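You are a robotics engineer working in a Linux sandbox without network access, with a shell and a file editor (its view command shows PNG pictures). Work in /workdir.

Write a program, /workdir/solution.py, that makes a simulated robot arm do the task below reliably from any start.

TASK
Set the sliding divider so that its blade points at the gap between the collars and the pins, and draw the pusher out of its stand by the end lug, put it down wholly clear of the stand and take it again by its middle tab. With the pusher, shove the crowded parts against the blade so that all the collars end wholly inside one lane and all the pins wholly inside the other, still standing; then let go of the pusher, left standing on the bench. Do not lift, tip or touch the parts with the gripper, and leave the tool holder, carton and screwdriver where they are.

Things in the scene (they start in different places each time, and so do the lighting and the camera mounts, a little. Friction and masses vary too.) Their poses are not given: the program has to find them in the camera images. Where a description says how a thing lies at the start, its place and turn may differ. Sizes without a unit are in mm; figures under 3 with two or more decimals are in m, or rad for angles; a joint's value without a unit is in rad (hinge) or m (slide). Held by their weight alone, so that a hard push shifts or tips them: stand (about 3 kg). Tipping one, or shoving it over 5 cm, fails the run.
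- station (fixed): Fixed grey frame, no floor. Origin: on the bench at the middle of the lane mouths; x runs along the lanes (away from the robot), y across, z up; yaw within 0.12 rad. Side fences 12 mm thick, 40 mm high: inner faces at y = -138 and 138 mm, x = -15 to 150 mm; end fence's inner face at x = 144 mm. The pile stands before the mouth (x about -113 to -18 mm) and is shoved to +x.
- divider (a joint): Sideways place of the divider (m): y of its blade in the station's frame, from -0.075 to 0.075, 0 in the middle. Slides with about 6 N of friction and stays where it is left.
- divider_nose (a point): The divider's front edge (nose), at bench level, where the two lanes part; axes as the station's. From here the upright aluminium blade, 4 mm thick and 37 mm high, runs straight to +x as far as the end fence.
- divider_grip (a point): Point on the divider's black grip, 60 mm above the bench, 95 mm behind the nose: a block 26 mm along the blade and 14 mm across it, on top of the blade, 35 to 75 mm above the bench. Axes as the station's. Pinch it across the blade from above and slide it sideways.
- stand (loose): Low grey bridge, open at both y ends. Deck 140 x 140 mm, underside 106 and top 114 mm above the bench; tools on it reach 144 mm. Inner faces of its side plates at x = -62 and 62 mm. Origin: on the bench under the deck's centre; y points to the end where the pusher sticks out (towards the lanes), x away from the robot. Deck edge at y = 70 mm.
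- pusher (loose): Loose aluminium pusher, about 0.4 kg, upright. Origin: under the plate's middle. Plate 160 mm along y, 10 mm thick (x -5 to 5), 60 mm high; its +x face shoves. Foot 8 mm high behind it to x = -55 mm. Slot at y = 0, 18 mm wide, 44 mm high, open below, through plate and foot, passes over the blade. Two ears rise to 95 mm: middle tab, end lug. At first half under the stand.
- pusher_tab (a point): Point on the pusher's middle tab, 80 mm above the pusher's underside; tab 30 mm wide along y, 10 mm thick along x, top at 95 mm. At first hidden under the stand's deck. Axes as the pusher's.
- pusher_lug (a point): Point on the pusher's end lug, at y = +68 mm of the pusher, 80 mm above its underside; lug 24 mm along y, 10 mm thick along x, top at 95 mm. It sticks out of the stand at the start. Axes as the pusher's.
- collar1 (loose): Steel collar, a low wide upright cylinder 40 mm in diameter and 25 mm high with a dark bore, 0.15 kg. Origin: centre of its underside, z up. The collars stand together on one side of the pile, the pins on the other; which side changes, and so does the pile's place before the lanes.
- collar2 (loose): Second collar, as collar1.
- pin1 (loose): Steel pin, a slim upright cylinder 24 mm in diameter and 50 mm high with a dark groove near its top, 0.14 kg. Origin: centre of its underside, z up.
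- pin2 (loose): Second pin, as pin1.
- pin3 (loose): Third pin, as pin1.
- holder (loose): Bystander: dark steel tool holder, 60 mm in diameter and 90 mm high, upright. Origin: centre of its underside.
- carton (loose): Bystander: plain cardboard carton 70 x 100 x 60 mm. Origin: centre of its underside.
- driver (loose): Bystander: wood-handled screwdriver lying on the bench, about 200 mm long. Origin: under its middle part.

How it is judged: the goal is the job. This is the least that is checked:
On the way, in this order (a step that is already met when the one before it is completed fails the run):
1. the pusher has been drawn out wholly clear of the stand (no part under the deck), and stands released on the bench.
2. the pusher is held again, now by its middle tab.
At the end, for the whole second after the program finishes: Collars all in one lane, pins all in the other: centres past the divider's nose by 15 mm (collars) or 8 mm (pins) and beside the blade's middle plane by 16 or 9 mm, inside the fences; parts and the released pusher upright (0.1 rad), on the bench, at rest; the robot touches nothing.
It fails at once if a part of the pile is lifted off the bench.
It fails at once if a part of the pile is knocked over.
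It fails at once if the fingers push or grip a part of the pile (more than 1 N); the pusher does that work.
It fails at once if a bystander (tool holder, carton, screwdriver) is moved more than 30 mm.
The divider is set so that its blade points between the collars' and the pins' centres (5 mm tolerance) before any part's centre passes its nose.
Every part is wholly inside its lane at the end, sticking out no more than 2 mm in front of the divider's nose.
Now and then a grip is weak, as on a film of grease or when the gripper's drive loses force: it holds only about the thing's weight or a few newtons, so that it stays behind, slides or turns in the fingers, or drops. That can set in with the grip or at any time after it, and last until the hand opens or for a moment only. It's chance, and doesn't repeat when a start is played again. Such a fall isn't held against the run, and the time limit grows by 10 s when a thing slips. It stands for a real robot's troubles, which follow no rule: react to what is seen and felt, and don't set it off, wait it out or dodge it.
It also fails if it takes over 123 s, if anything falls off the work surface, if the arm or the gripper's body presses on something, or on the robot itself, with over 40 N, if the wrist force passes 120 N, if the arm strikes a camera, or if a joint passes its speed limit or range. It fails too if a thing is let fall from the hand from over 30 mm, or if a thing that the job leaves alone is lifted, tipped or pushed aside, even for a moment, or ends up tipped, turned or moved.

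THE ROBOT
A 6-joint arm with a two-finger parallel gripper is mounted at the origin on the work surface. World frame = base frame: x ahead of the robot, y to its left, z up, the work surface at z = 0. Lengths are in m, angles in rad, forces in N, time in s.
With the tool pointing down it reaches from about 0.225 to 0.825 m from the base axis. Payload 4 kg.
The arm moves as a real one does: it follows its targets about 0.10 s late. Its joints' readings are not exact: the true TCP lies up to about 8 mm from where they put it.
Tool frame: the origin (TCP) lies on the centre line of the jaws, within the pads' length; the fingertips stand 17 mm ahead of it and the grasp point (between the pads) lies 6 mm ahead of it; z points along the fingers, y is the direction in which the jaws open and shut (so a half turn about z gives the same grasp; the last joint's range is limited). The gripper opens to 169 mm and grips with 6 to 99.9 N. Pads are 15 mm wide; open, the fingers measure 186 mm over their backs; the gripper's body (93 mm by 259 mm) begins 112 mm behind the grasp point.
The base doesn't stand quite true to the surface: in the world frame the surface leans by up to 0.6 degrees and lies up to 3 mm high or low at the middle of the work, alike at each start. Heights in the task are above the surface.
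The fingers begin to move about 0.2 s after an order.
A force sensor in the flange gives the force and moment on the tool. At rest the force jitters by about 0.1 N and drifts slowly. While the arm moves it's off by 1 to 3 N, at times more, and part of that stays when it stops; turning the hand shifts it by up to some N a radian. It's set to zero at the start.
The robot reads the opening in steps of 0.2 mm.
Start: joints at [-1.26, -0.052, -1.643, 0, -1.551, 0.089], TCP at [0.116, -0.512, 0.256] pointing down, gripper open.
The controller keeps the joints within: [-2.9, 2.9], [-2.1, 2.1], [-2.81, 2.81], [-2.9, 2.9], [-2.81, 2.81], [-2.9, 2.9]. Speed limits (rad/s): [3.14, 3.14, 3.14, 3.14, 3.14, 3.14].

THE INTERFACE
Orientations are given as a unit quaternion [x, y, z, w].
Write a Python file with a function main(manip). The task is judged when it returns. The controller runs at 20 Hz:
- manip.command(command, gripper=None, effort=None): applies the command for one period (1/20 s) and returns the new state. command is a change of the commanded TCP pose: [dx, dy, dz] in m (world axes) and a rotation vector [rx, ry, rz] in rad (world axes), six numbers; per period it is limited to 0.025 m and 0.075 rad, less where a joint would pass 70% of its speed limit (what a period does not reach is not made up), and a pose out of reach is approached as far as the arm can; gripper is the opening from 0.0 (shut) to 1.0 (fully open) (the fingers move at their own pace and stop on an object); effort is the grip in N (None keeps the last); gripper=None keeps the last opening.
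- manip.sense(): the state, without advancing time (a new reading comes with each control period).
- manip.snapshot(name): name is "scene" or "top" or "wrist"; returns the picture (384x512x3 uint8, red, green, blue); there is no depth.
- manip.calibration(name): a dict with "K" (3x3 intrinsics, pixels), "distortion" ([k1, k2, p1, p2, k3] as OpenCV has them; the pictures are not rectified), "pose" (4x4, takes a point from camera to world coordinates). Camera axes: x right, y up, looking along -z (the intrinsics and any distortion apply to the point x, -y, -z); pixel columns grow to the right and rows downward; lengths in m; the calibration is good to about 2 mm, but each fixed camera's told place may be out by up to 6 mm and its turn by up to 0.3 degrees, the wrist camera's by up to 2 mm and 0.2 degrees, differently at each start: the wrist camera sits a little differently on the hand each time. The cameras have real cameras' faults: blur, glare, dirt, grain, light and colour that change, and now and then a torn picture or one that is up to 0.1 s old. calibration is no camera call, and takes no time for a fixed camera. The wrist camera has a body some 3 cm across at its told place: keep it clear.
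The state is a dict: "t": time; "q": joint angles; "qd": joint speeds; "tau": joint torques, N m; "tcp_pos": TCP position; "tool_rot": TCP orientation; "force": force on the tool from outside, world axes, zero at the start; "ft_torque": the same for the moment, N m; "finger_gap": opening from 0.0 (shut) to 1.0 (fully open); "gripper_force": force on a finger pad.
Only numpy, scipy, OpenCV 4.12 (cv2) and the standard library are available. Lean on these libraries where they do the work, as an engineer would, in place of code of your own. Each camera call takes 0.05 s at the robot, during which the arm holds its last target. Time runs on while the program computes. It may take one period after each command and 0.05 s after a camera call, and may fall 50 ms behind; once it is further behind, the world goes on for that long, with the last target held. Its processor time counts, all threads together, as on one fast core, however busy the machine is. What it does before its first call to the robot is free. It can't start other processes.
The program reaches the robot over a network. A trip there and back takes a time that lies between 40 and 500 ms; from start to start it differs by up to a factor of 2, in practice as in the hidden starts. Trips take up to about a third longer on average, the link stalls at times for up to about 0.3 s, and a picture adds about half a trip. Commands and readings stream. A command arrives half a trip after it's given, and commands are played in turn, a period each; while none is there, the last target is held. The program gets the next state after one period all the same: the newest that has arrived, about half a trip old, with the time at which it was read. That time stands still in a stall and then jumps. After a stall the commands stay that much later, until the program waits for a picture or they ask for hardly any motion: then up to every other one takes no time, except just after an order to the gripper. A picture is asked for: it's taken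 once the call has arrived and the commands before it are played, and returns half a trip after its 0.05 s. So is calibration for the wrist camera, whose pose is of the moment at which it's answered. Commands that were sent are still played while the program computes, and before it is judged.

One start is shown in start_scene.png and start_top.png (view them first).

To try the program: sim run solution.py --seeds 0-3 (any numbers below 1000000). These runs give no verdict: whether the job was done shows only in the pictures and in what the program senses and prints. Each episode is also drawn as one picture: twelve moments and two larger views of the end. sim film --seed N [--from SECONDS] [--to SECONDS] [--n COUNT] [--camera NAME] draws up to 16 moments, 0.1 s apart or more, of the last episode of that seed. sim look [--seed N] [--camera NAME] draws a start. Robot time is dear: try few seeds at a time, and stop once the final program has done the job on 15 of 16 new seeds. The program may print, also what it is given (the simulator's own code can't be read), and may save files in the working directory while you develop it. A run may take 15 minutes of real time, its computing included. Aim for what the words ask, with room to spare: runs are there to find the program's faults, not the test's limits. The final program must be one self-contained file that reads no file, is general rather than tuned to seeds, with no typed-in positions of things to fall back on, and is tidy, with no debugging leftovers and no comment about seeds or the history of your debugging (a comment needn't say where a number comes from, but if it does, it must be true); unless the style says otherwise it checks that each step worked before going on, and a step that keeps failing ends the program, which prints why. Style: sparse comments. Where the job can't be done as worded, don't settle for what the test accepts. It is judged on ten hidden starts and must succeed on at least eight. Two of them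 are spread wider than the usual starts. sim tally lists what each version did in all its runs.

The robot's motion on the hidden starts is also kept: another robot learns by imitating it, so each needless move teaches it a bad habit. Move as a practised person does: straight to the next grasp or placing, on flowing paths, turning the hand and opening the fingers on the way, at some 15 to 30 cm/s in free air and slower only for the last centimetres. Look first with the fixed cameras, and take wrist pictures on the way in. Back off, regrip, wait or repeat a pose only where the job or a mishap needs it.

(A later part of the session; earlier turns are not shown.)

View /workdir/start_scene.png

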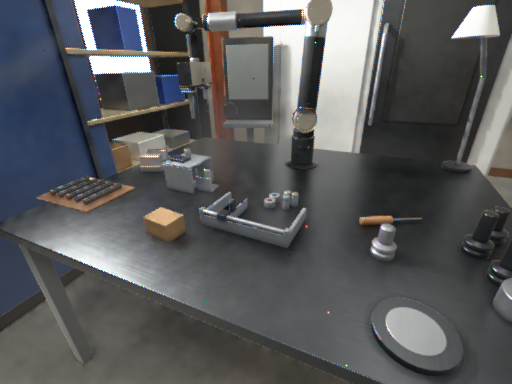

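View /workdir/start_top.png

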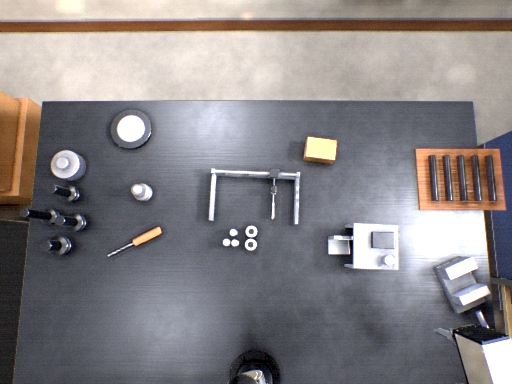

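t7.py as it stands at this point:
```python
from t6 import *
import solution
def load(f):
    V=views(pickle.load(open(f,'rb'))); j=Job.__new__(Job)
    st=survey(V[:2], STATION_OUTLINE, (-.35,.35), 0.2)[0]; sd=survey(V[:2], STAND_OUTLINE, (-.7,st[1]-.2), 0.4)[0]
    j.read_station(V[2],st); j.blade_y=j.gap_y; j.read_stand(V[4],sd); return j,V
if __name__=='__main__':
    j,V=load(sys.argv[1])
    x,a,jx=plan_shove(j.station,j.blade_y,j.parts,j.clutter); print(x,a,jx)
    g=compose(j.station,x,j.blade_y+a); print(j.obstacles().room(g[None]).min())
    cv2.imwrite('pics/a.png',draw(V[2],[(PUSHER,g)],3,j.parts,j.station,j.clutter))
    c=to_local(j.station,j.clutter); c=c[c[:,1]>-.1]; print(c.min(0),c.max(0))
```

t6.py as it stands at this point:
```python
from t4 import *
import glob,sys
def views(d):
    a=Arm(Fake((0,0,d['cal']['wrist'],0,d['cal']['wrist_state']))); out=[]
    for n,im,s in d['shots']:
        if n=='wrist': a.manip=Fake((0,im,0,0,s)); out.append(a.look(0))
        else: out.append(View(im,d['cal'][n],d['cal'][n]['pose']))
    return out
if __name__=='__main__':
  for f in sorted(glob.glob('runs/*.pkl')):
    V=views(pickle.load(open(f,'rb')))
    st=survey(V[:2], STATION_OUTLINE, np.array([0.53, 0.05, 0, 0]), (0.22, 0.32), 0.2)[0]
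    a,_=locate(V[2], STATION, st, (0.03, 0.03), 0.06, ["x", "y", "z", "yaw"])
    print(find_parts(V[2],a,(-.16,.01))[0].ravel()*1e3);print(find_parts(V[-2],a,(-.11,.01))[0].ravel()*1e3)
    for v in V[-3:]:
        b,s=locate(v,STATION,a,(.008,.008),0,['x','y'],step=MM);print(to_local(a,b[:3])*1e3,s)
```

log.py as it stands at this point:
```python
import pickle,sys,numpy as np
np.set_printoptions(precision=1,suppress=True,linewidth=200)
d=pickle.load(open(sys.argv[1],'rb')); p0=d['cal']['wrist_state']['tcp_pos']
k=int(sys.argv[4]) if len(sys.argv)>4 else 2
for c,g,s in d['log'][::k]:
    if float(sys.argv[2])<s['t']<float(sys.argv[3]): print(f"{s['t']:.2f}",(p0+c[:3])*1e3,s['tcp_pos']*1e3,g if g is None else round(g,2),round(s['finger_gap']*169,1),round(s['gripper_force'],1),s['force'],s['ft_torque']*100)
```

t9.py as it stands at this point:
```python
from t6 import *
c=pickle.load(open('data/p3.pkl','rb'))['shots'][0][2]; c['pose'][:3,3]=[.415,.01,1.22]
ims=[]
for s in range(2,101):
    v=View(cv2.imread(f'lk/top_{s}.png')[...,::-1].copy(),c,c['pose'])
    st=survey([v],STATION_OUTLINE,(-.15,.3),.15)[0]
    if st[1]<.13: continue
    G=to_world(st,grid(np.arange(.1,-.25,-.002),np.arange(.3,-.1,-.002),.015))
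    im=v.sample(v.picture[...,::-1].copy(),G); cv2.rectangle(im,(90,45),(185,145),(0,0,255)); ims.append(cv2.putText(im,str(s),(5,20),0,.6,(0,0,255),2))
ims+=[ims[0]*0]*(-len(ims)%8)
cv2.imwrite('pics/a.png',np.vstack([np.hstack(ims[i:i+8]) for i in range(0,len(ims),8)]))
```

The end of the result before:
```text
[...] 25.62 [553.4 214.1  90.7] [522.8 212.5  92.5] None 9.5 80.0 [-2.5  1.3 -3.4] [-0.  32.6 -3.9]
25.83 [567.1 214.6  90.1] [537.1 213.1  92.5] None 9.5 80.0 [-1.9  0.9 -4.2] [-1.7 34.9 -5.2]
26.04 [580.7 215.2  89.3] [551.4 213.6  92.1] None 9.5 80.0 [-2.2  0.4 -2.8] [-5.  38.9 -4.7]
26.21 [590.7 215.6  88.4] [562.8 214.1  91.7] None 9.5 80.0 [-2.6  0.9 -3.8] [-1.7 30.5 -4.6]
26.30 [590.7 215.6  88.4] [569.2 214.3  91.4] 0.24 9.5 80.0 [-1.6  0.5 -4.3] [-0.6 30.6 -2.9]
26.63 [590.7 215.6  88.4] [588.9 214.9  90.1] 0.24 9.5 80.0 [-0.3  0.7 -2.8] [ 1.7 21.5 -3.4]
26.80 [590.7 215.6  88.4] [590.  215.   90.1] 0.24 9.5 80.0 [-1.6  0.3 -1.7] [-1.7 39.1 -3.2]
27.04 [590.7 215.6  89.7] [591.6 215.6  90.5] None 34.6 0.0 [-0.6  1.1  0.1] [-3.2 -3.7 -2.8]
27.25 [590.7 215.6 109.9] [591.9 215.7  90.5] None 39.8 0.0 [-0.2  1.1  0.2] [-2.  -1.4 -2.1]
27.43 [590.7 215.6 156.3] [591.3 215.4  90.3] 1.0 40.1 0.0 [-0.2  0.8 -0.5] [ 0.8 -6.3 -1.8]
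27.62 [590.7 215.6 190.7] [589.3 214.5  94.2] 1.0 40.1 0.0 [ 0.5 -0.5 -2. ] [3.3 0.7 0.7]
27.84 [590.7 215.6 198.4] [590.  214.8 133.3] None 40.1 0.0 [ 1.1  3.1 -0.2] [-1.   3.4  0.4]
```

```bash
cd /workdir; sim run solution.py --seeds 2000-2007 | grep -v -e printed -e drawn | sed 's/peaks (.*limit)://'
```

```text
seed 2000: ran (25.99 s, 0.72 s of it while the program computed)
   {'wrist_N': 13.29, 'joint_speed': 0.44}
    Done: the collars and the pins stand in separate lanes.
seed 2001: ran (16.17 s, 1.24 s of it while the program computed)
   {'wrist_N': 12.12, 'joint_speed': 0.44}
    Stopped: there is no room to bring the pusher behind the pile.
seed 2002: ran (30.38 s, 0.77 s of it while the program computed)
   {'wrist_N': 11.84, 'joint_speed': 0.42}
    At 16.1 s the hold on the pusher went wrong (gap 10.0 mm, grip 27 N); taking it again.
    Done: the collars and the pins stand in separate lanes.
seed 2003: ran (27.24 s, 0.94 s of it while the program computed)
   {'wrist_N': 15.06, 'joint_speed': 0.43}
    Done: the collars and the pins stand in separate lanes.
seed 2004: ran (26.13 s, 0.65 s of it while the program computed)
   {'wrist_N': 13.49, 'joint_speed': 0.44}
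    Done: the collars and the pins stand in separate lanes.
seed 2005: ran (28.02 s, 0.67 s of it while the program computed)
   {'wrist_N': 11.49, 'joint_speed': 0.44}
    Done: the collars and the pins stand in separate lanes.
seed 2006: ran (28.27 s, 0.78 s of it while the program computed)
   {'wrist_N': 12.43, 'joint_speed': 0.44}
    Done: the collars and the pins stand in separate lanes.
seed 2007: ran (28.76 s, 0.88 s of it while the program computed)
   {'wrist_N': 10.3, 'joint_speed': 0.44}
    At 20.8 s the hold on the pusher went wrong (gap 10.0 mm, grip 25 N); taking it again.
    Done: the collars and the pins stand in separate lanes.
8 run
```

```bash
cd /workdir; mv runs/* old; cat solution.py rec_tail.py > dev.py; sim run dev.py --seeds 2001 | tail -4; cat > t11.py <<'E'
from t7 import *
j,V=load(sys.argv[1])
x,a,jx=plan_shove(j.station,j.blade_y,j.parts,j.clutter); print(x,a,jx)
g=compose(j.station,x,j.blade_y+a); fl=j.obstacles(); print(fl.room(np.array([j.pusher,g])).min(1))
e=to_local(j.station,to_world(j.stand,[0,.07,0])); print(e[0],-e[1]-.15,j.stand[3]-j.station[3])
im=np.dstack([np.uint8(fl.distance>0)*255]*3)
for q in (j.pusher,g): cv2.polylines(im,[np.int32(fl.cells(to_world(q,np.array([[5,80,0],[5,-80,0],[-55,-80,0],[-55,80,0]])*MM))[:,::-1])],True,(255,100,0))
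im=cv2.resize(im[110:420,100:612][::-1,::-1],None,fx=2,fy=2)
cv2.imwrite('pics/a.png',np.vstack([np.hstack([draw(V[2],[],2,j.parts,j.station,j.clutter),draw(V[4],[(STAND,j.stand)],2,cl=j.clutter)]),np.hstack([im,im*0])]))
E
python3 t11.py runs/*
```

View /workdir/pics/a.png

```text
    [31.5] Done: the collars and the pins stand in separate lanes.
    runs/28384_94_132.pkl
seed 2001 drawn, picture: /workdir/pics/film_47_2001.png
1 run
-0.12699999999999995 0.0 -0.12199999999999994
[0.0315 0.0135]
-0.013793720749956244 0.28999776378432596 -0.12223216035665599
```

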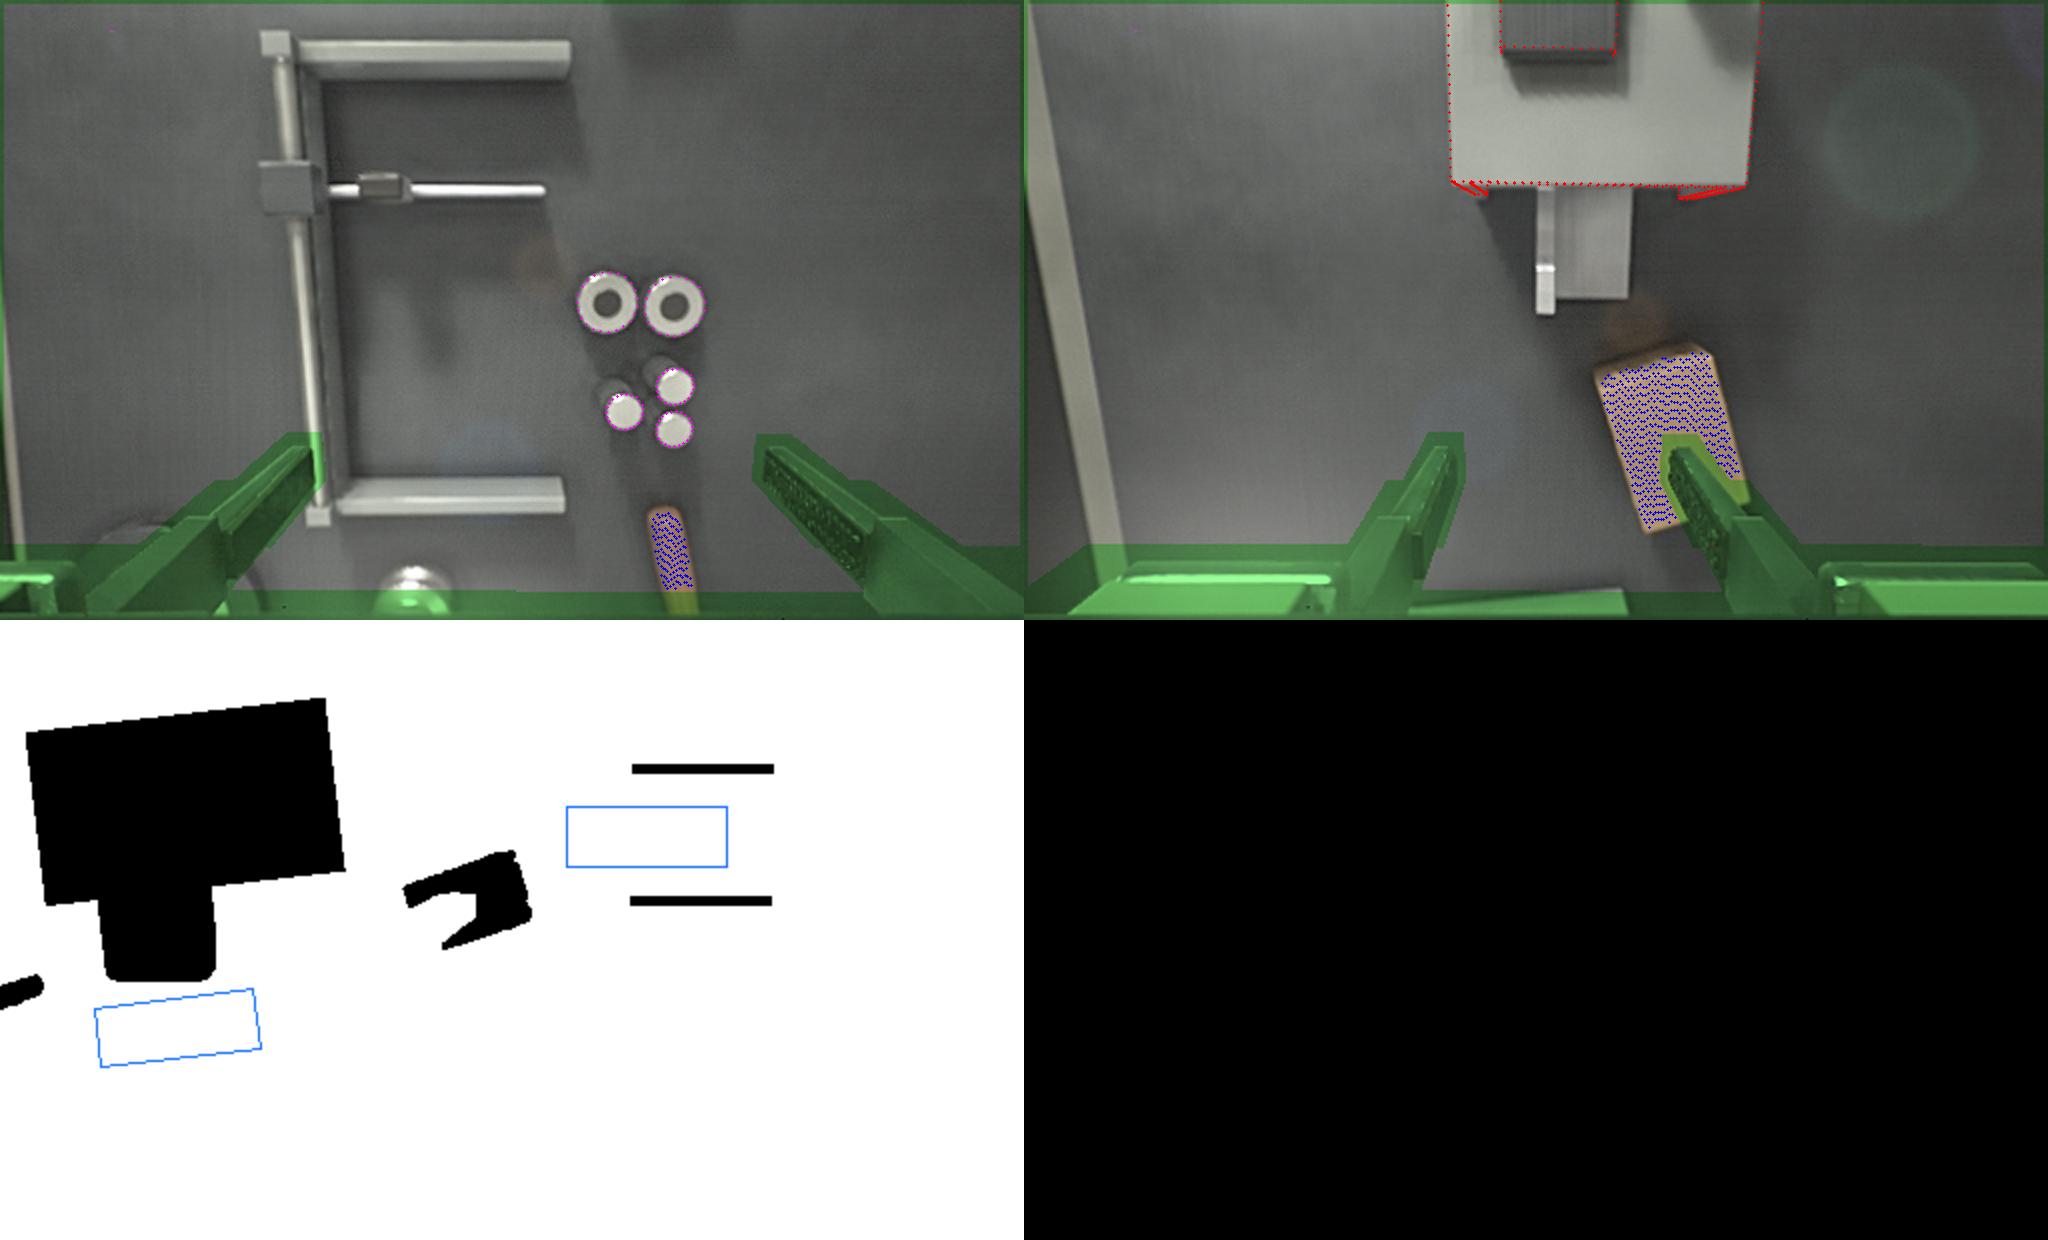

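```bash
cd /workdir; sim tally | tail -3; seq 101 400 | xargs -P 1 -I{} sh -c 'mv $(sim look --seed {} --camera top | sed "s/picture: //") lk/top_{}.png'; cat > t12.py <<'E'
from t6 import *
from multiprocessing import Pool
c=pickle.load(open('data/p3.pkl','rb'))['shots'][0][2]; c['pose'][:3,3]=[.415,.01,1.22]
CARTON=Model(boxes((-35,35,-50,50,0,60)))
def one(s):
    v=View(cv2.imread(f'lk/top_{s}.png')[...,::-1].copy(),c,c['pose'])
    st=survey([v],STATION_OUTLINE,(-.15,.3),.15)[0]; sd=survey([v],STAND_OUTLINE,(-.62,st[1]-.2),.3)[0]
    col=cv2.GaussianBlur(v.picture,(0,0),1).astype(np.float32); w=col[...,0]-col[...,2]; w-=np.median(w[140:300,150:380])
    G=grid(np.arange(.25,.9,.004),np.arange(-.52,.52,.004),.04); m=np.uint8(v.sample(w,G)>30)
    n,l,stt,ce=cv2.connectedComponentsWithStats(m); o=[(G[l==i].mean(0)[:2],stt[i,4]) for i in range(1,n) if stt[i,4]>80]
    return s,st,sd,o
if __name__=='__main__':
    R=Pool(4).map(one,range(2,401)); pickle.dump(R,open('surv.pkl','wb'))
    im=np.full((700,1200,3),255,np.uint8); P=lambda p:(int(600-p[1]*1000),int(950-p[0]*1000))
    odd=[]
    for s,st,sd,o in R:
        cv2.circle(im,P(st),2,(0,0,0),-1); cv2.circle(im,P(sd),2,(255,0,0),-1)
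        for p,a in o:
            cv2.circle(im,P(p),2,(0,0,255) if a>280 else (0,180,0),-1)
            if a>280 and sd[1]<p[1]<st[1] : odd.append((p[0]-sd[0],s))
    odd.sort(); print([(round(a,3),s) for a,s in odd[:20]])
    l=[cv2.putText(cv2.imread(f'lk/top_{s}.png')[110:310,140:440].copy(),str(s),(5,20),0,.6,(0,0,255),2) for _,s in odd[:12]]
    cv2.imwrite('pics/a.png',np.vstack([im]+[np.hstack(l[i:i+4]) for i in (0,4,8)]))
E
OMP_NUM_THREADS=1 python3 t12.py
```

View /workdir/pics/a.png

```text
version 13, dev.py: 1 runs, on seeds 1005; peak wrist force 12 N, highest fall 0 mm, largest shift of a thing to be left alone 0 mm
version 14, solution.py as it stands: 8 runs, on seeds 2000-2007; peak wrist force 15 N, highest fall 0 mm, largest shift of a thing to be left alone 2 mm
version 15, dev.py: 1 runs, on seeds 2001; peak wrist force 12 N, highest fall 0 mm, largest shift of a thing to be left alone 5 mm
[(np.float64(-0.057), 400), (np.float64(-0.008), 383), (np.float64(-0.003), 99), (np.float64(0.001), 214), (np.float64(0.004), 294), (np.float64(0.095), 376), (np.float64(0.11), 160), (np.float64(0.11), 306), (np.float64(0.116), 69), (np.float64(0.118), 31), (np.float64(0.12), 242), (np.float64(0.124), 185), (np.float64(0.124), 6), (np.float64(0.124), 28), (np.float64(0.125), 362), (np.float64(0.126), 332), (np.float64(0.129), 30), (np.float64(0.129), 289), (np.float64(0.133), 368), (np.float64(0.133), 327)]
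```

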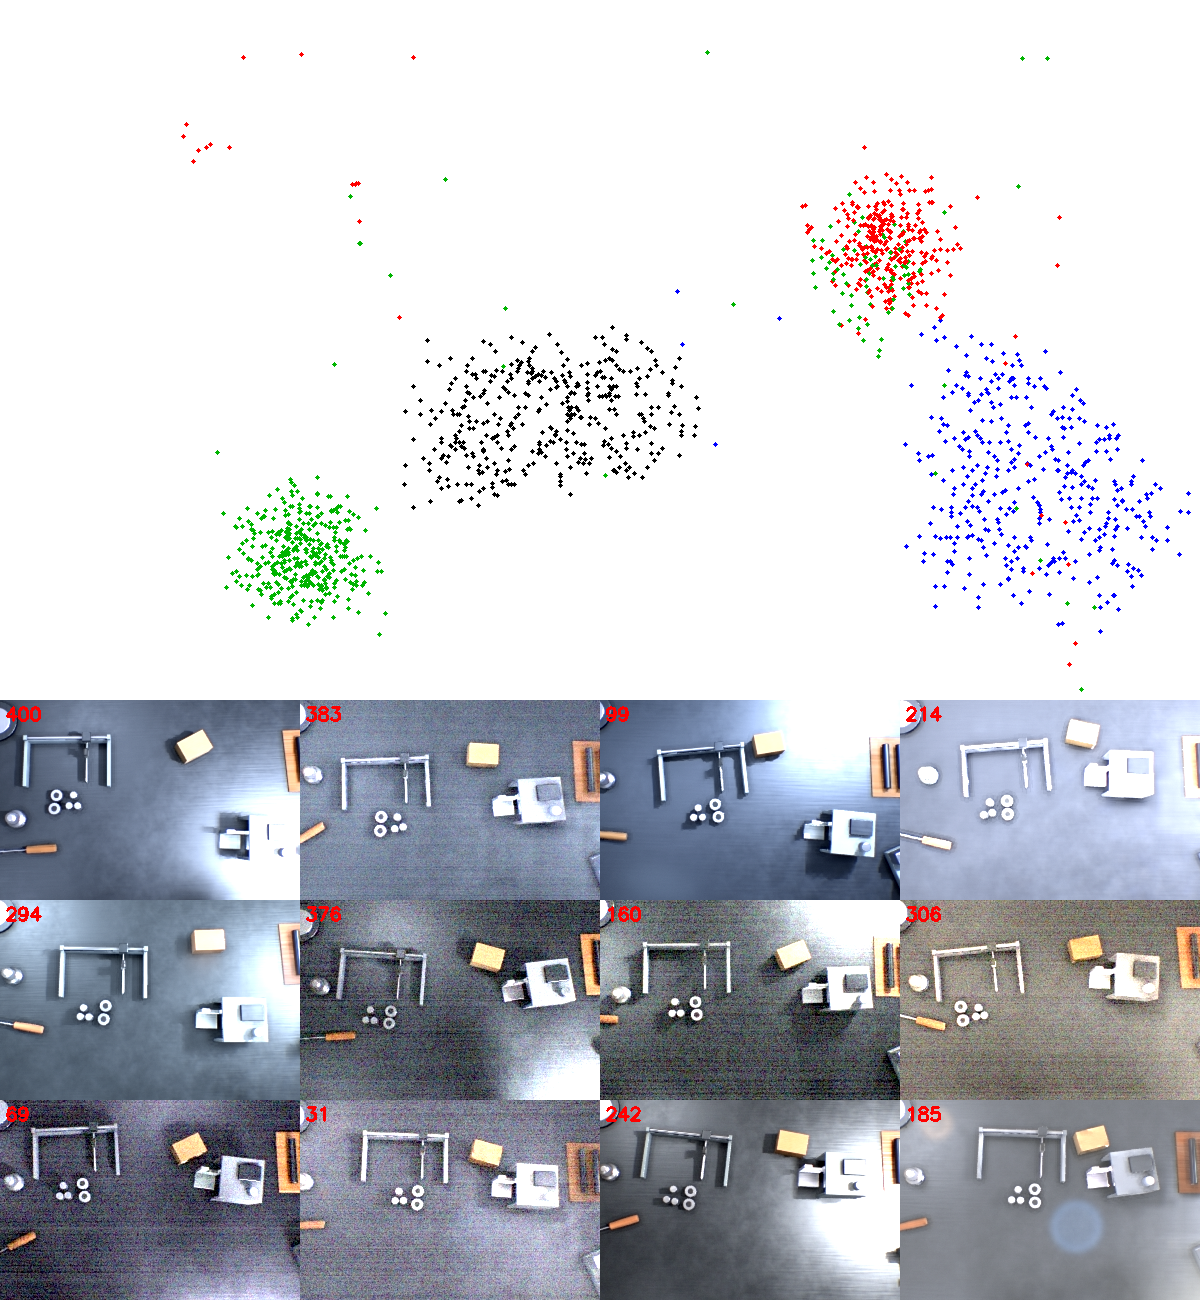

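```bash
cd /workdir; python3 log.py runs/* 16 25 3 | cut -c1-130; for s in $(seq 2000 2011); do mv $(sim look --seed $s --camera top | sed "s/picture: //") lk/top_$s.png; done; python3 -c "
import cv2,numpy as np
l=[cv2.putText(cv2.imread(f'lk/top_{s}.png')[90:330,90:490].copy(),str(s),(5,20),0,.6,(0,0,255),2) for s in range(2000,2012)]
cv2.imwrite('pics/a.png',np.vstack([np.hstack(l[i:i+4]) for i in (0,4,8)]))"
```

View /workdir/pics/a.png

View /workdir/pics/film_47_2001.png

```text
16.08 [ 648.8 -205.2   85.1] [ 648.  -206.8   86.9] 0.0 40.1 0.0 [1.4 0.7 0.3] [ 2.7  0.4 -1.7]
16.23 [ 648.8 -205.2   85.1] [ 648.2 -206.5   86.7] 0.0 34.6 0.0 [1.8 0.6 0.2] [ 1.2 -1.4 -3.1]
16.38 [ 648.8 -205.2   85.1] [ 648.  -206.    86.7] 0.0 9.5 80.0 [1.2 0.3 0.1] [-10.7   4.3  -3.5]
16.53 [ 642.8 -201.8   87.5] [ 648.  -206.    86.7] None 9.5 80.0 [ 1.3 -0.3  0.8] [-20.7   5.5  -3.6]
16.67 [ 636.9 -198.4   89.8] [ 648.1 -205.9   86.7] None 9.5 80.0 [ 1.4 -0.4  2.9] [-20.3   7.1  -4.3]
16.82 [ 628.8 -194.2   91.2] [ 644.2 -203.4   86.7] None 9.5 80.0 [ 3.  -2.1  0.2] [-17.1 -25.4  -0.9]
16.98 [ 618.3 -189.3   91.2] [ 637.2 -199.3   87.1] None 9.5 80.0 [ 1.8 -0.6 -3. ] [-6.2 -6.8 -0.9]
17.13 [ 609.9 -186.    91.2] [ 629.2 -194.7   88.3] None 9.5 80.0 [ 1.5 -0.7 -4.1] [17.3 -7.1 -0.3]
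17.28 [ 602.6 -183.4   91.2] [ 618.7 -189.7   88.4] None 9.5 80.0 [ 0.8 -0.2 -3.7] [18.7  0.6  0.5]
17.43 [ 596.  -181.4   91.3] [ 609.7 -185.7   88.6] None 9.5 80.0 [ 2.1 -1.4 -3.1] [17.6  0.1  1.4]
17.56 [ 590.5 -179.9   91.3] [ 603.1 -183.3   88.7] None 9.5 80.0 [ 0.5 -1.2 -3.2] [17.9  3.1  1.2]
17.71 [ 585.3 -178.6   91.3] [ 596.3 -181.2   88.7] None 9.5 80.0 [ 0.  -1.4 -2.6] [14.7  1.5  1.5]
17.88 [ 580.7 -177.7   91.3] [ 589.1 -179.2   88.8] None 9.5 80.0 [-0.1 -0.3 -3.7] [14.6  3.1  0.7]
18.02 [ 576.5 -176.9   91.3] [ 584.5 -178.2   88.9] None 9.5 80.0 [-0.7 -1.1 -3.3] [13.8  1.   1. ]
18.18 [ 572.4 -176.2   91.3] [ 579.3 -177.1   89. ] None 9.5 80.0 [-1.1 -0.9 -3.1] [14.   3.4  0.2]
18.33 [ 568.7 -175.7   91.4] [ 574.9 -176.1   89.7] None 9.5 80.0 [ 0.1 -0.9 -4.7] [29.8 18.1  2.9]
18.48 [ 564.9 -175.2   91.4] [ 572.1 -175.5   91.1] None 9.5 80.0 [-0.9 -1.8 -3.5] [25.2 12.8  3.8]
18.63 [ 561.7 -175.    91.4] [ 568.9 -174.8   92.2] None 9.5 80.0 [ 0.8 -1.6 -5.2] [28.7 11.   4.9]
18.77 [ 558.5 -174.7   91.4] [ 565.6 -174.3   92.5] None 9.5 80.0 [ 0.3 -1.6 -4.7] [18.9 10.6  4. ]
18.90 [ 555.5 -174.5   91.4] [ 563.5 -174.9   92.8] None 9.5 80.0 [ 0.9 -2.  -4.5] [16.7  4.   6.1]
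19.05 [ 552.7 -174.4   91.4] [ 560.  -175.8   92.8] None 9.5 80.0 [ 0.3 -2.8 -3.8] [-2.1  4.3  5. ]
19.22 [ 549.9 -174.3   91.4] [ 556.6 -175.6   92.9] None 9.5 80.0 [ 0.2 -3.5 -5.1] [-3.3 -3.1  4.4]
19.38 [ 546.3 -174.2   91.4] [ 553.3 -175.2   92.8] None 9.5 80.0 [ 0.8 -2.3 -3.6] [-6.8  0.6  2.3]
19.52 [ 542.6 -174.2   91.5] [ 550.3 -174.9   92.8] None 9.5 80.0 [ 1.  -2.4 -4.6] [-5.4 -0.2  4.1]
19.68 [ 538.1 -174.3   91.5] [ 546.4 -174.6   92.8] None 9.5 80.0 [ 1.1 -2.  -5. ] [23.3  9.1  4.1]
19.82 [ 533.  -174.5   91.5] [ 541.9 -174.2   92.6] None 9.5 80.0 [ 0.3 -2.  -4.3] [19.6 19.9  2.9]
19.98 [ 527.2 -174.7   91.5] [ 537.6 -174.4   92.8] None 9.5 80.0 [ 0.3 -2.9 -4.5] [18.4 21.2  6.1]
20.12 [ 520.5 -175.1   91.6] [ 533.2 -174.5   92.8] None 9.5 80.0 [ 1.1 -3.3 -4.6] [18.1 21.8  5.5]
20.26 [ 511.9 -175.4   91.6] [ 528.  -174.7   92.8] None 9.5 80.0 [-0.8 -2.8 -4. ] [16.6 22.   2.7]
20.42 [ 499.  -175.2   91.7] [ 521.3 -175.1   92.9] None 9.5 80.0 [ 0.3 -4.  -3.7] [14.3 21.5  5.2]
20.56 [ 481.4 -172.2   91.8] [ 514.  -175.4   93. ] None 9.5 80.0 [-1.  -3.8 -3.7] [15.  19.3  2.5]
20.73 [ 465.3 -165.6   91.8] [ 500.8 -175.5   93.1] None 9.5 80.0 [ 0.3 -5.  -3.1] [10.1 14.6  4.3]
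20.87 [ 454.3 -158.2   91.9] [ 486.  -173.8   93.2] None 9.5 80.0 [ 1.4 -3.6 -3.9] [ 6.3 21.7  4.2]
21.02 [ 446.  -150.4   91.9] [ 468.3 -168.6   93.4] None 9.5 80.0 [-0.1 -4.7 -4. ] [ 9.8 33.9  3.8]
21.18 [ 440.1 -142.8   92. ] [ 456.7 -161.8   93.5] None 9.5 80.0 [-0.7 -2.9 -4.1] [13.1 26.8  4.9]
21.32 [ 435.7 -135.1   92. ] [ 447.7 -154.1   93.6] None 9.5 80.0 [-0.9 -2.9 -3.2] [15.3 27.6  3.5]
21.48 [ 431.8 -125.3   92.1] [ 440.9 -145.9   93.6] None 9.5 80.0 [-2.4 -2.8 -3.5] [17.3 25.6  2. ]
21.62 [ 429.2 -114.    92.1] [ 436.5 -138.7   93.7] None 9.5 80.0 [-0.4 -2.7 -3.3] [17.8 22.2  4.1]
21.75 [ 428.2 -101.7   92.1] [ 433.2 -131.2   93.7] None 9.5 80.0 [ 0.  -1.7 -4.8] [17.6 22.6  5.3]
21.93 [428.7 -88.7  92.2] [ 429.4 -117.9   93.8] None 9.5 80.0 [ 1.1 -1.6 -5. ] [21.1 22.2  5.6]
22.08 [430.4 -75.5  92.2] [ 428.1 -105.8   93.8] None 9.5 80.0 [-1.4 -2.6 -3.9] [22.4 20.6  2.9]
22.21 [433.1 -62.   92.2] [428.3 -95.1  93.9] None 9.5 80.0 [-0.6 -1.8 -5.1] [25.4 17.3  3.8]
22.38 [436.4 -48.4  92.3] [429.9 -79.7  94. ] None 9.5 80.0 [-0.1 -2.3 -2.9] [27.  16.7  4.4]
22.50 [440.4 -34.2  92.3] [431.7 -69.2  94. ] None 9.5 80.0 [ 0.2 -0.8 -3.3] [27.7 13.5  2.6]
22.65 [445.  -18.6  92.3] [433.5 -55.6  93.5] None 9.5 80.0 [-2.2 -0.7 -3.5] [28.9 10.4  3.2]
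22.83 [450.1  -1.6  92.4] [436.8 -38.6  92.8] None 9.5 80.0 [ 0.1 -0.5 -4. ] [28.7 11.1  2.6]
22.97 [455.3  17.6  92.4] [440.4 -25.3  92.8] None 9.5 80.0 [-0.5 -0.5 -3.5] [30.6  5.6  3.3]
23.02 [459.5  37.6  92.5] [442.  -20.   92.9] None 9.5 80.0 [-0.3 -0.9 -5.4] [30.4  2.6  2.4]
23.26 [462.2  60.4  92.6] [450.8   8.2  93. ] None 9.5 80.0 [ 1.3  4.3 -4. ] [58.  18.1 -1.2]
23.40 [462.7  87.2  92.7] [452.7  11.9  93.2] None 9.5 80.0 [ 0.5 -1.2 -4.7] [27.1  0.4  8.5]
23.58 [460.5 115.9  92.8] [457.2  31.   93.4] None 9.5 80.0 [-0.2 -0.6 -3.6] [27.9  1.8  0.7]
23.73 [456.7 144.7  92.9] [460.7  53.   93.5] None 9.5 80.0 [ 1.7 -1.  -5.2] [26.2 -6.1  0.8]
23.84 [453.4 168.3  93. ] [461.8  71.5  93.6] None 9.5 80.0 [ 0.   0.4 -4.6] [29.5 -8.6 -1.9]
23.84 [450.6 193.5  93.1] [461.8  71.5  93.6] None 9.5 80.0 [ 0.   0.4 -4.6] [29.5 -8.6 -1.9]
24.18 [448.9 219.4  93.2] [457.  136.5  93.9] None 9.5 80.0 [-0.1  1.2 -3.3] [34.5 -6.7 -1.2]
24.33 [448.4 243.2  93.3] [454.2 157.4  94. ] None 9.5 80.0 [ 2.7  0.9 -5.4] [ 41.6 -11.9  -3.2]
24.48 [448.6 259.9  92.2] [451.7 180.5  94.3] None 9.5 80.0 [ 1.8 -0.9 -4.3] [35.2 -4.3 -2.3]
24.62 [448.8 266.5  87.4] [449.3 204.9  94.3] None 9.5 80.0 [ 1.7  1.4 -3.3] [33.4 -2.5 -2.5]
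24.77 [448.8 266.5  87.4] [447.8 230.1  94.5] 0.24 9.5 80.0 [ 0.6  1.2 -3.8] [65.9 11.8 -0.1]
24.93 [448.8 266.5  87.4] [448.1 253.7  94.5] 0.24 9.5 80.0 [ 0.8  3.  -4.5] [57.9 -4.8  0.4]
```

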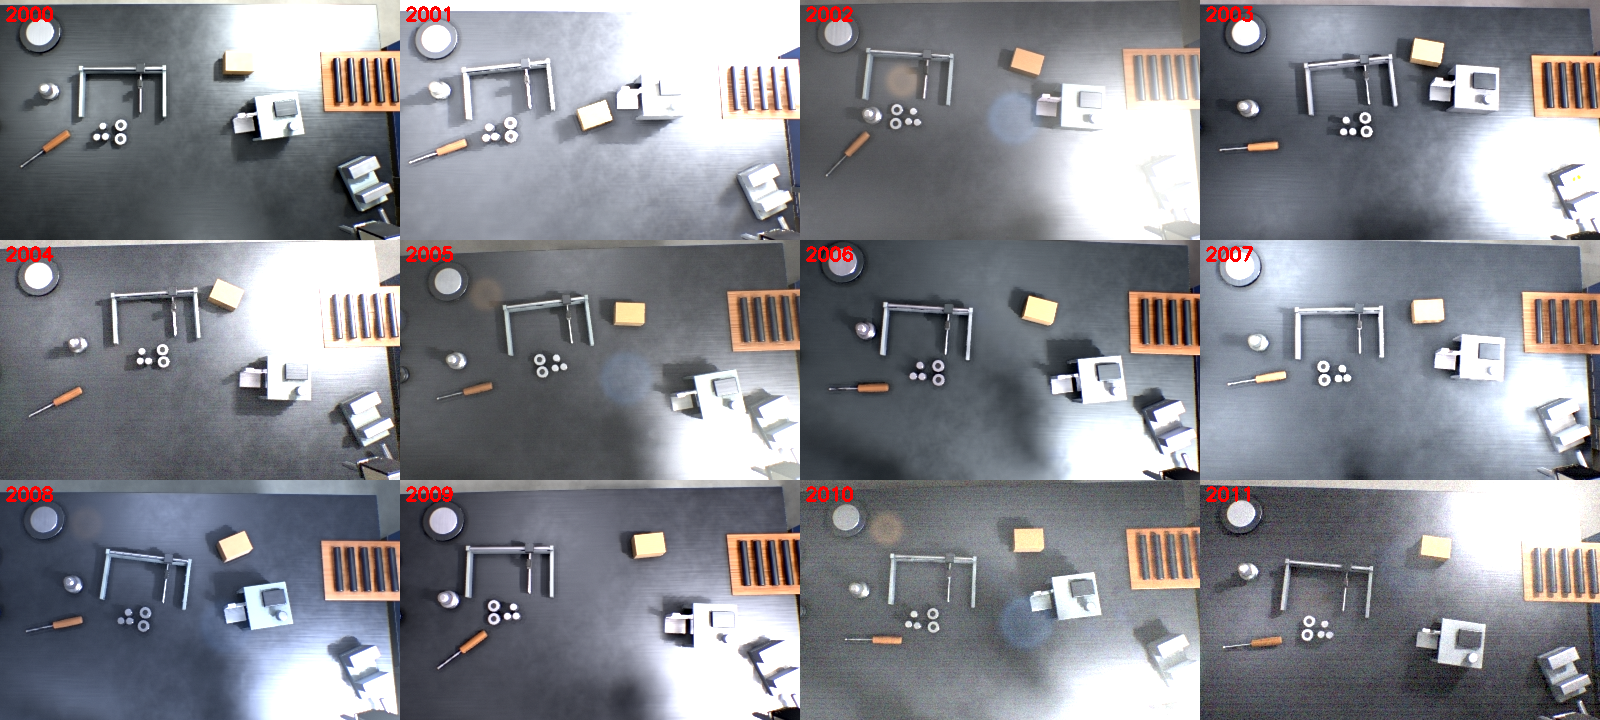

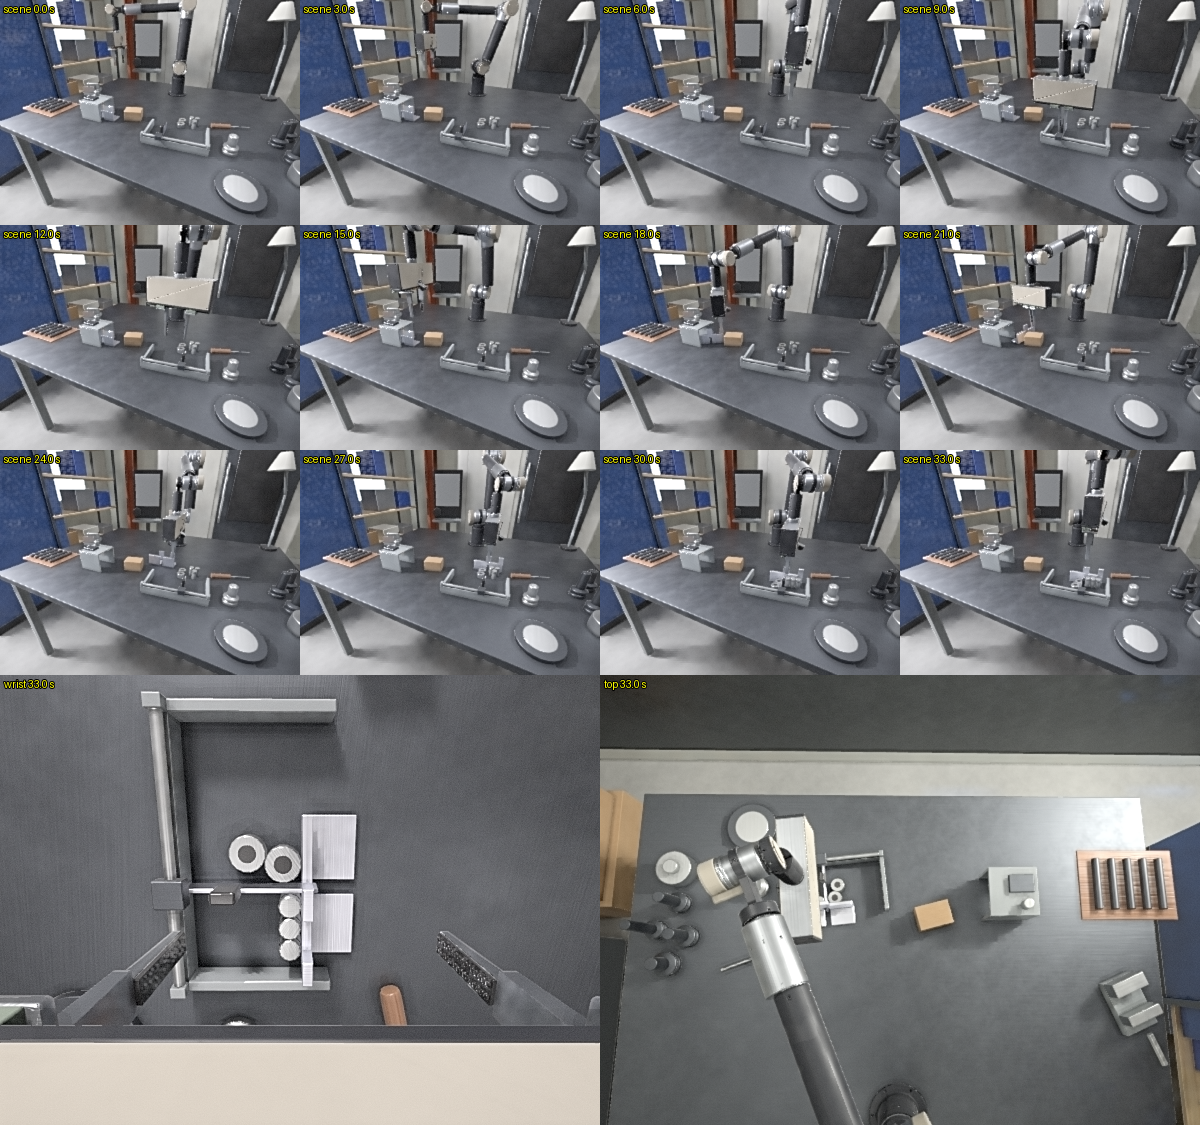

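```bash
cd /workdir; mv runs/* old/s2001.pkl; cat > halt.py <<'E'

def _stop(self): raise Failure('probe only')
Job.set_divider = _stop
E
cat solution.py rec_tail.py halt.py > dev2.py; sim run dev2.py --seeds 2002 | tail -4; mv runs/* old/s2002.pkl; cat > t13.py <<'E'
from t6 import *
V=views(pickle.load(open('old/s2002.pkl','rb'))); W=views(pickle.load(open('old/26051_1_659.pkl','rb')))
v=V[2]
f=lambda im,s:cv2.resize(im[...,::-1],(700,700),interpolation=2)
cv2.imwrite('pics/a.png',np.hstack([f(v.picture[150:290,250:390],5),f(W[3].picture[170:310,0:140],5),f(W[1].picture[205:265,335:395],5)]))
E
python3 t13.py
```

View /workdir/pics/a.png

```text
    [5.9] Stopped: probe only.
    runs/29562_12_435.pkl
seed 2002 drawn, picture: /workdir/pics/film_48_2002.png
1 run
```

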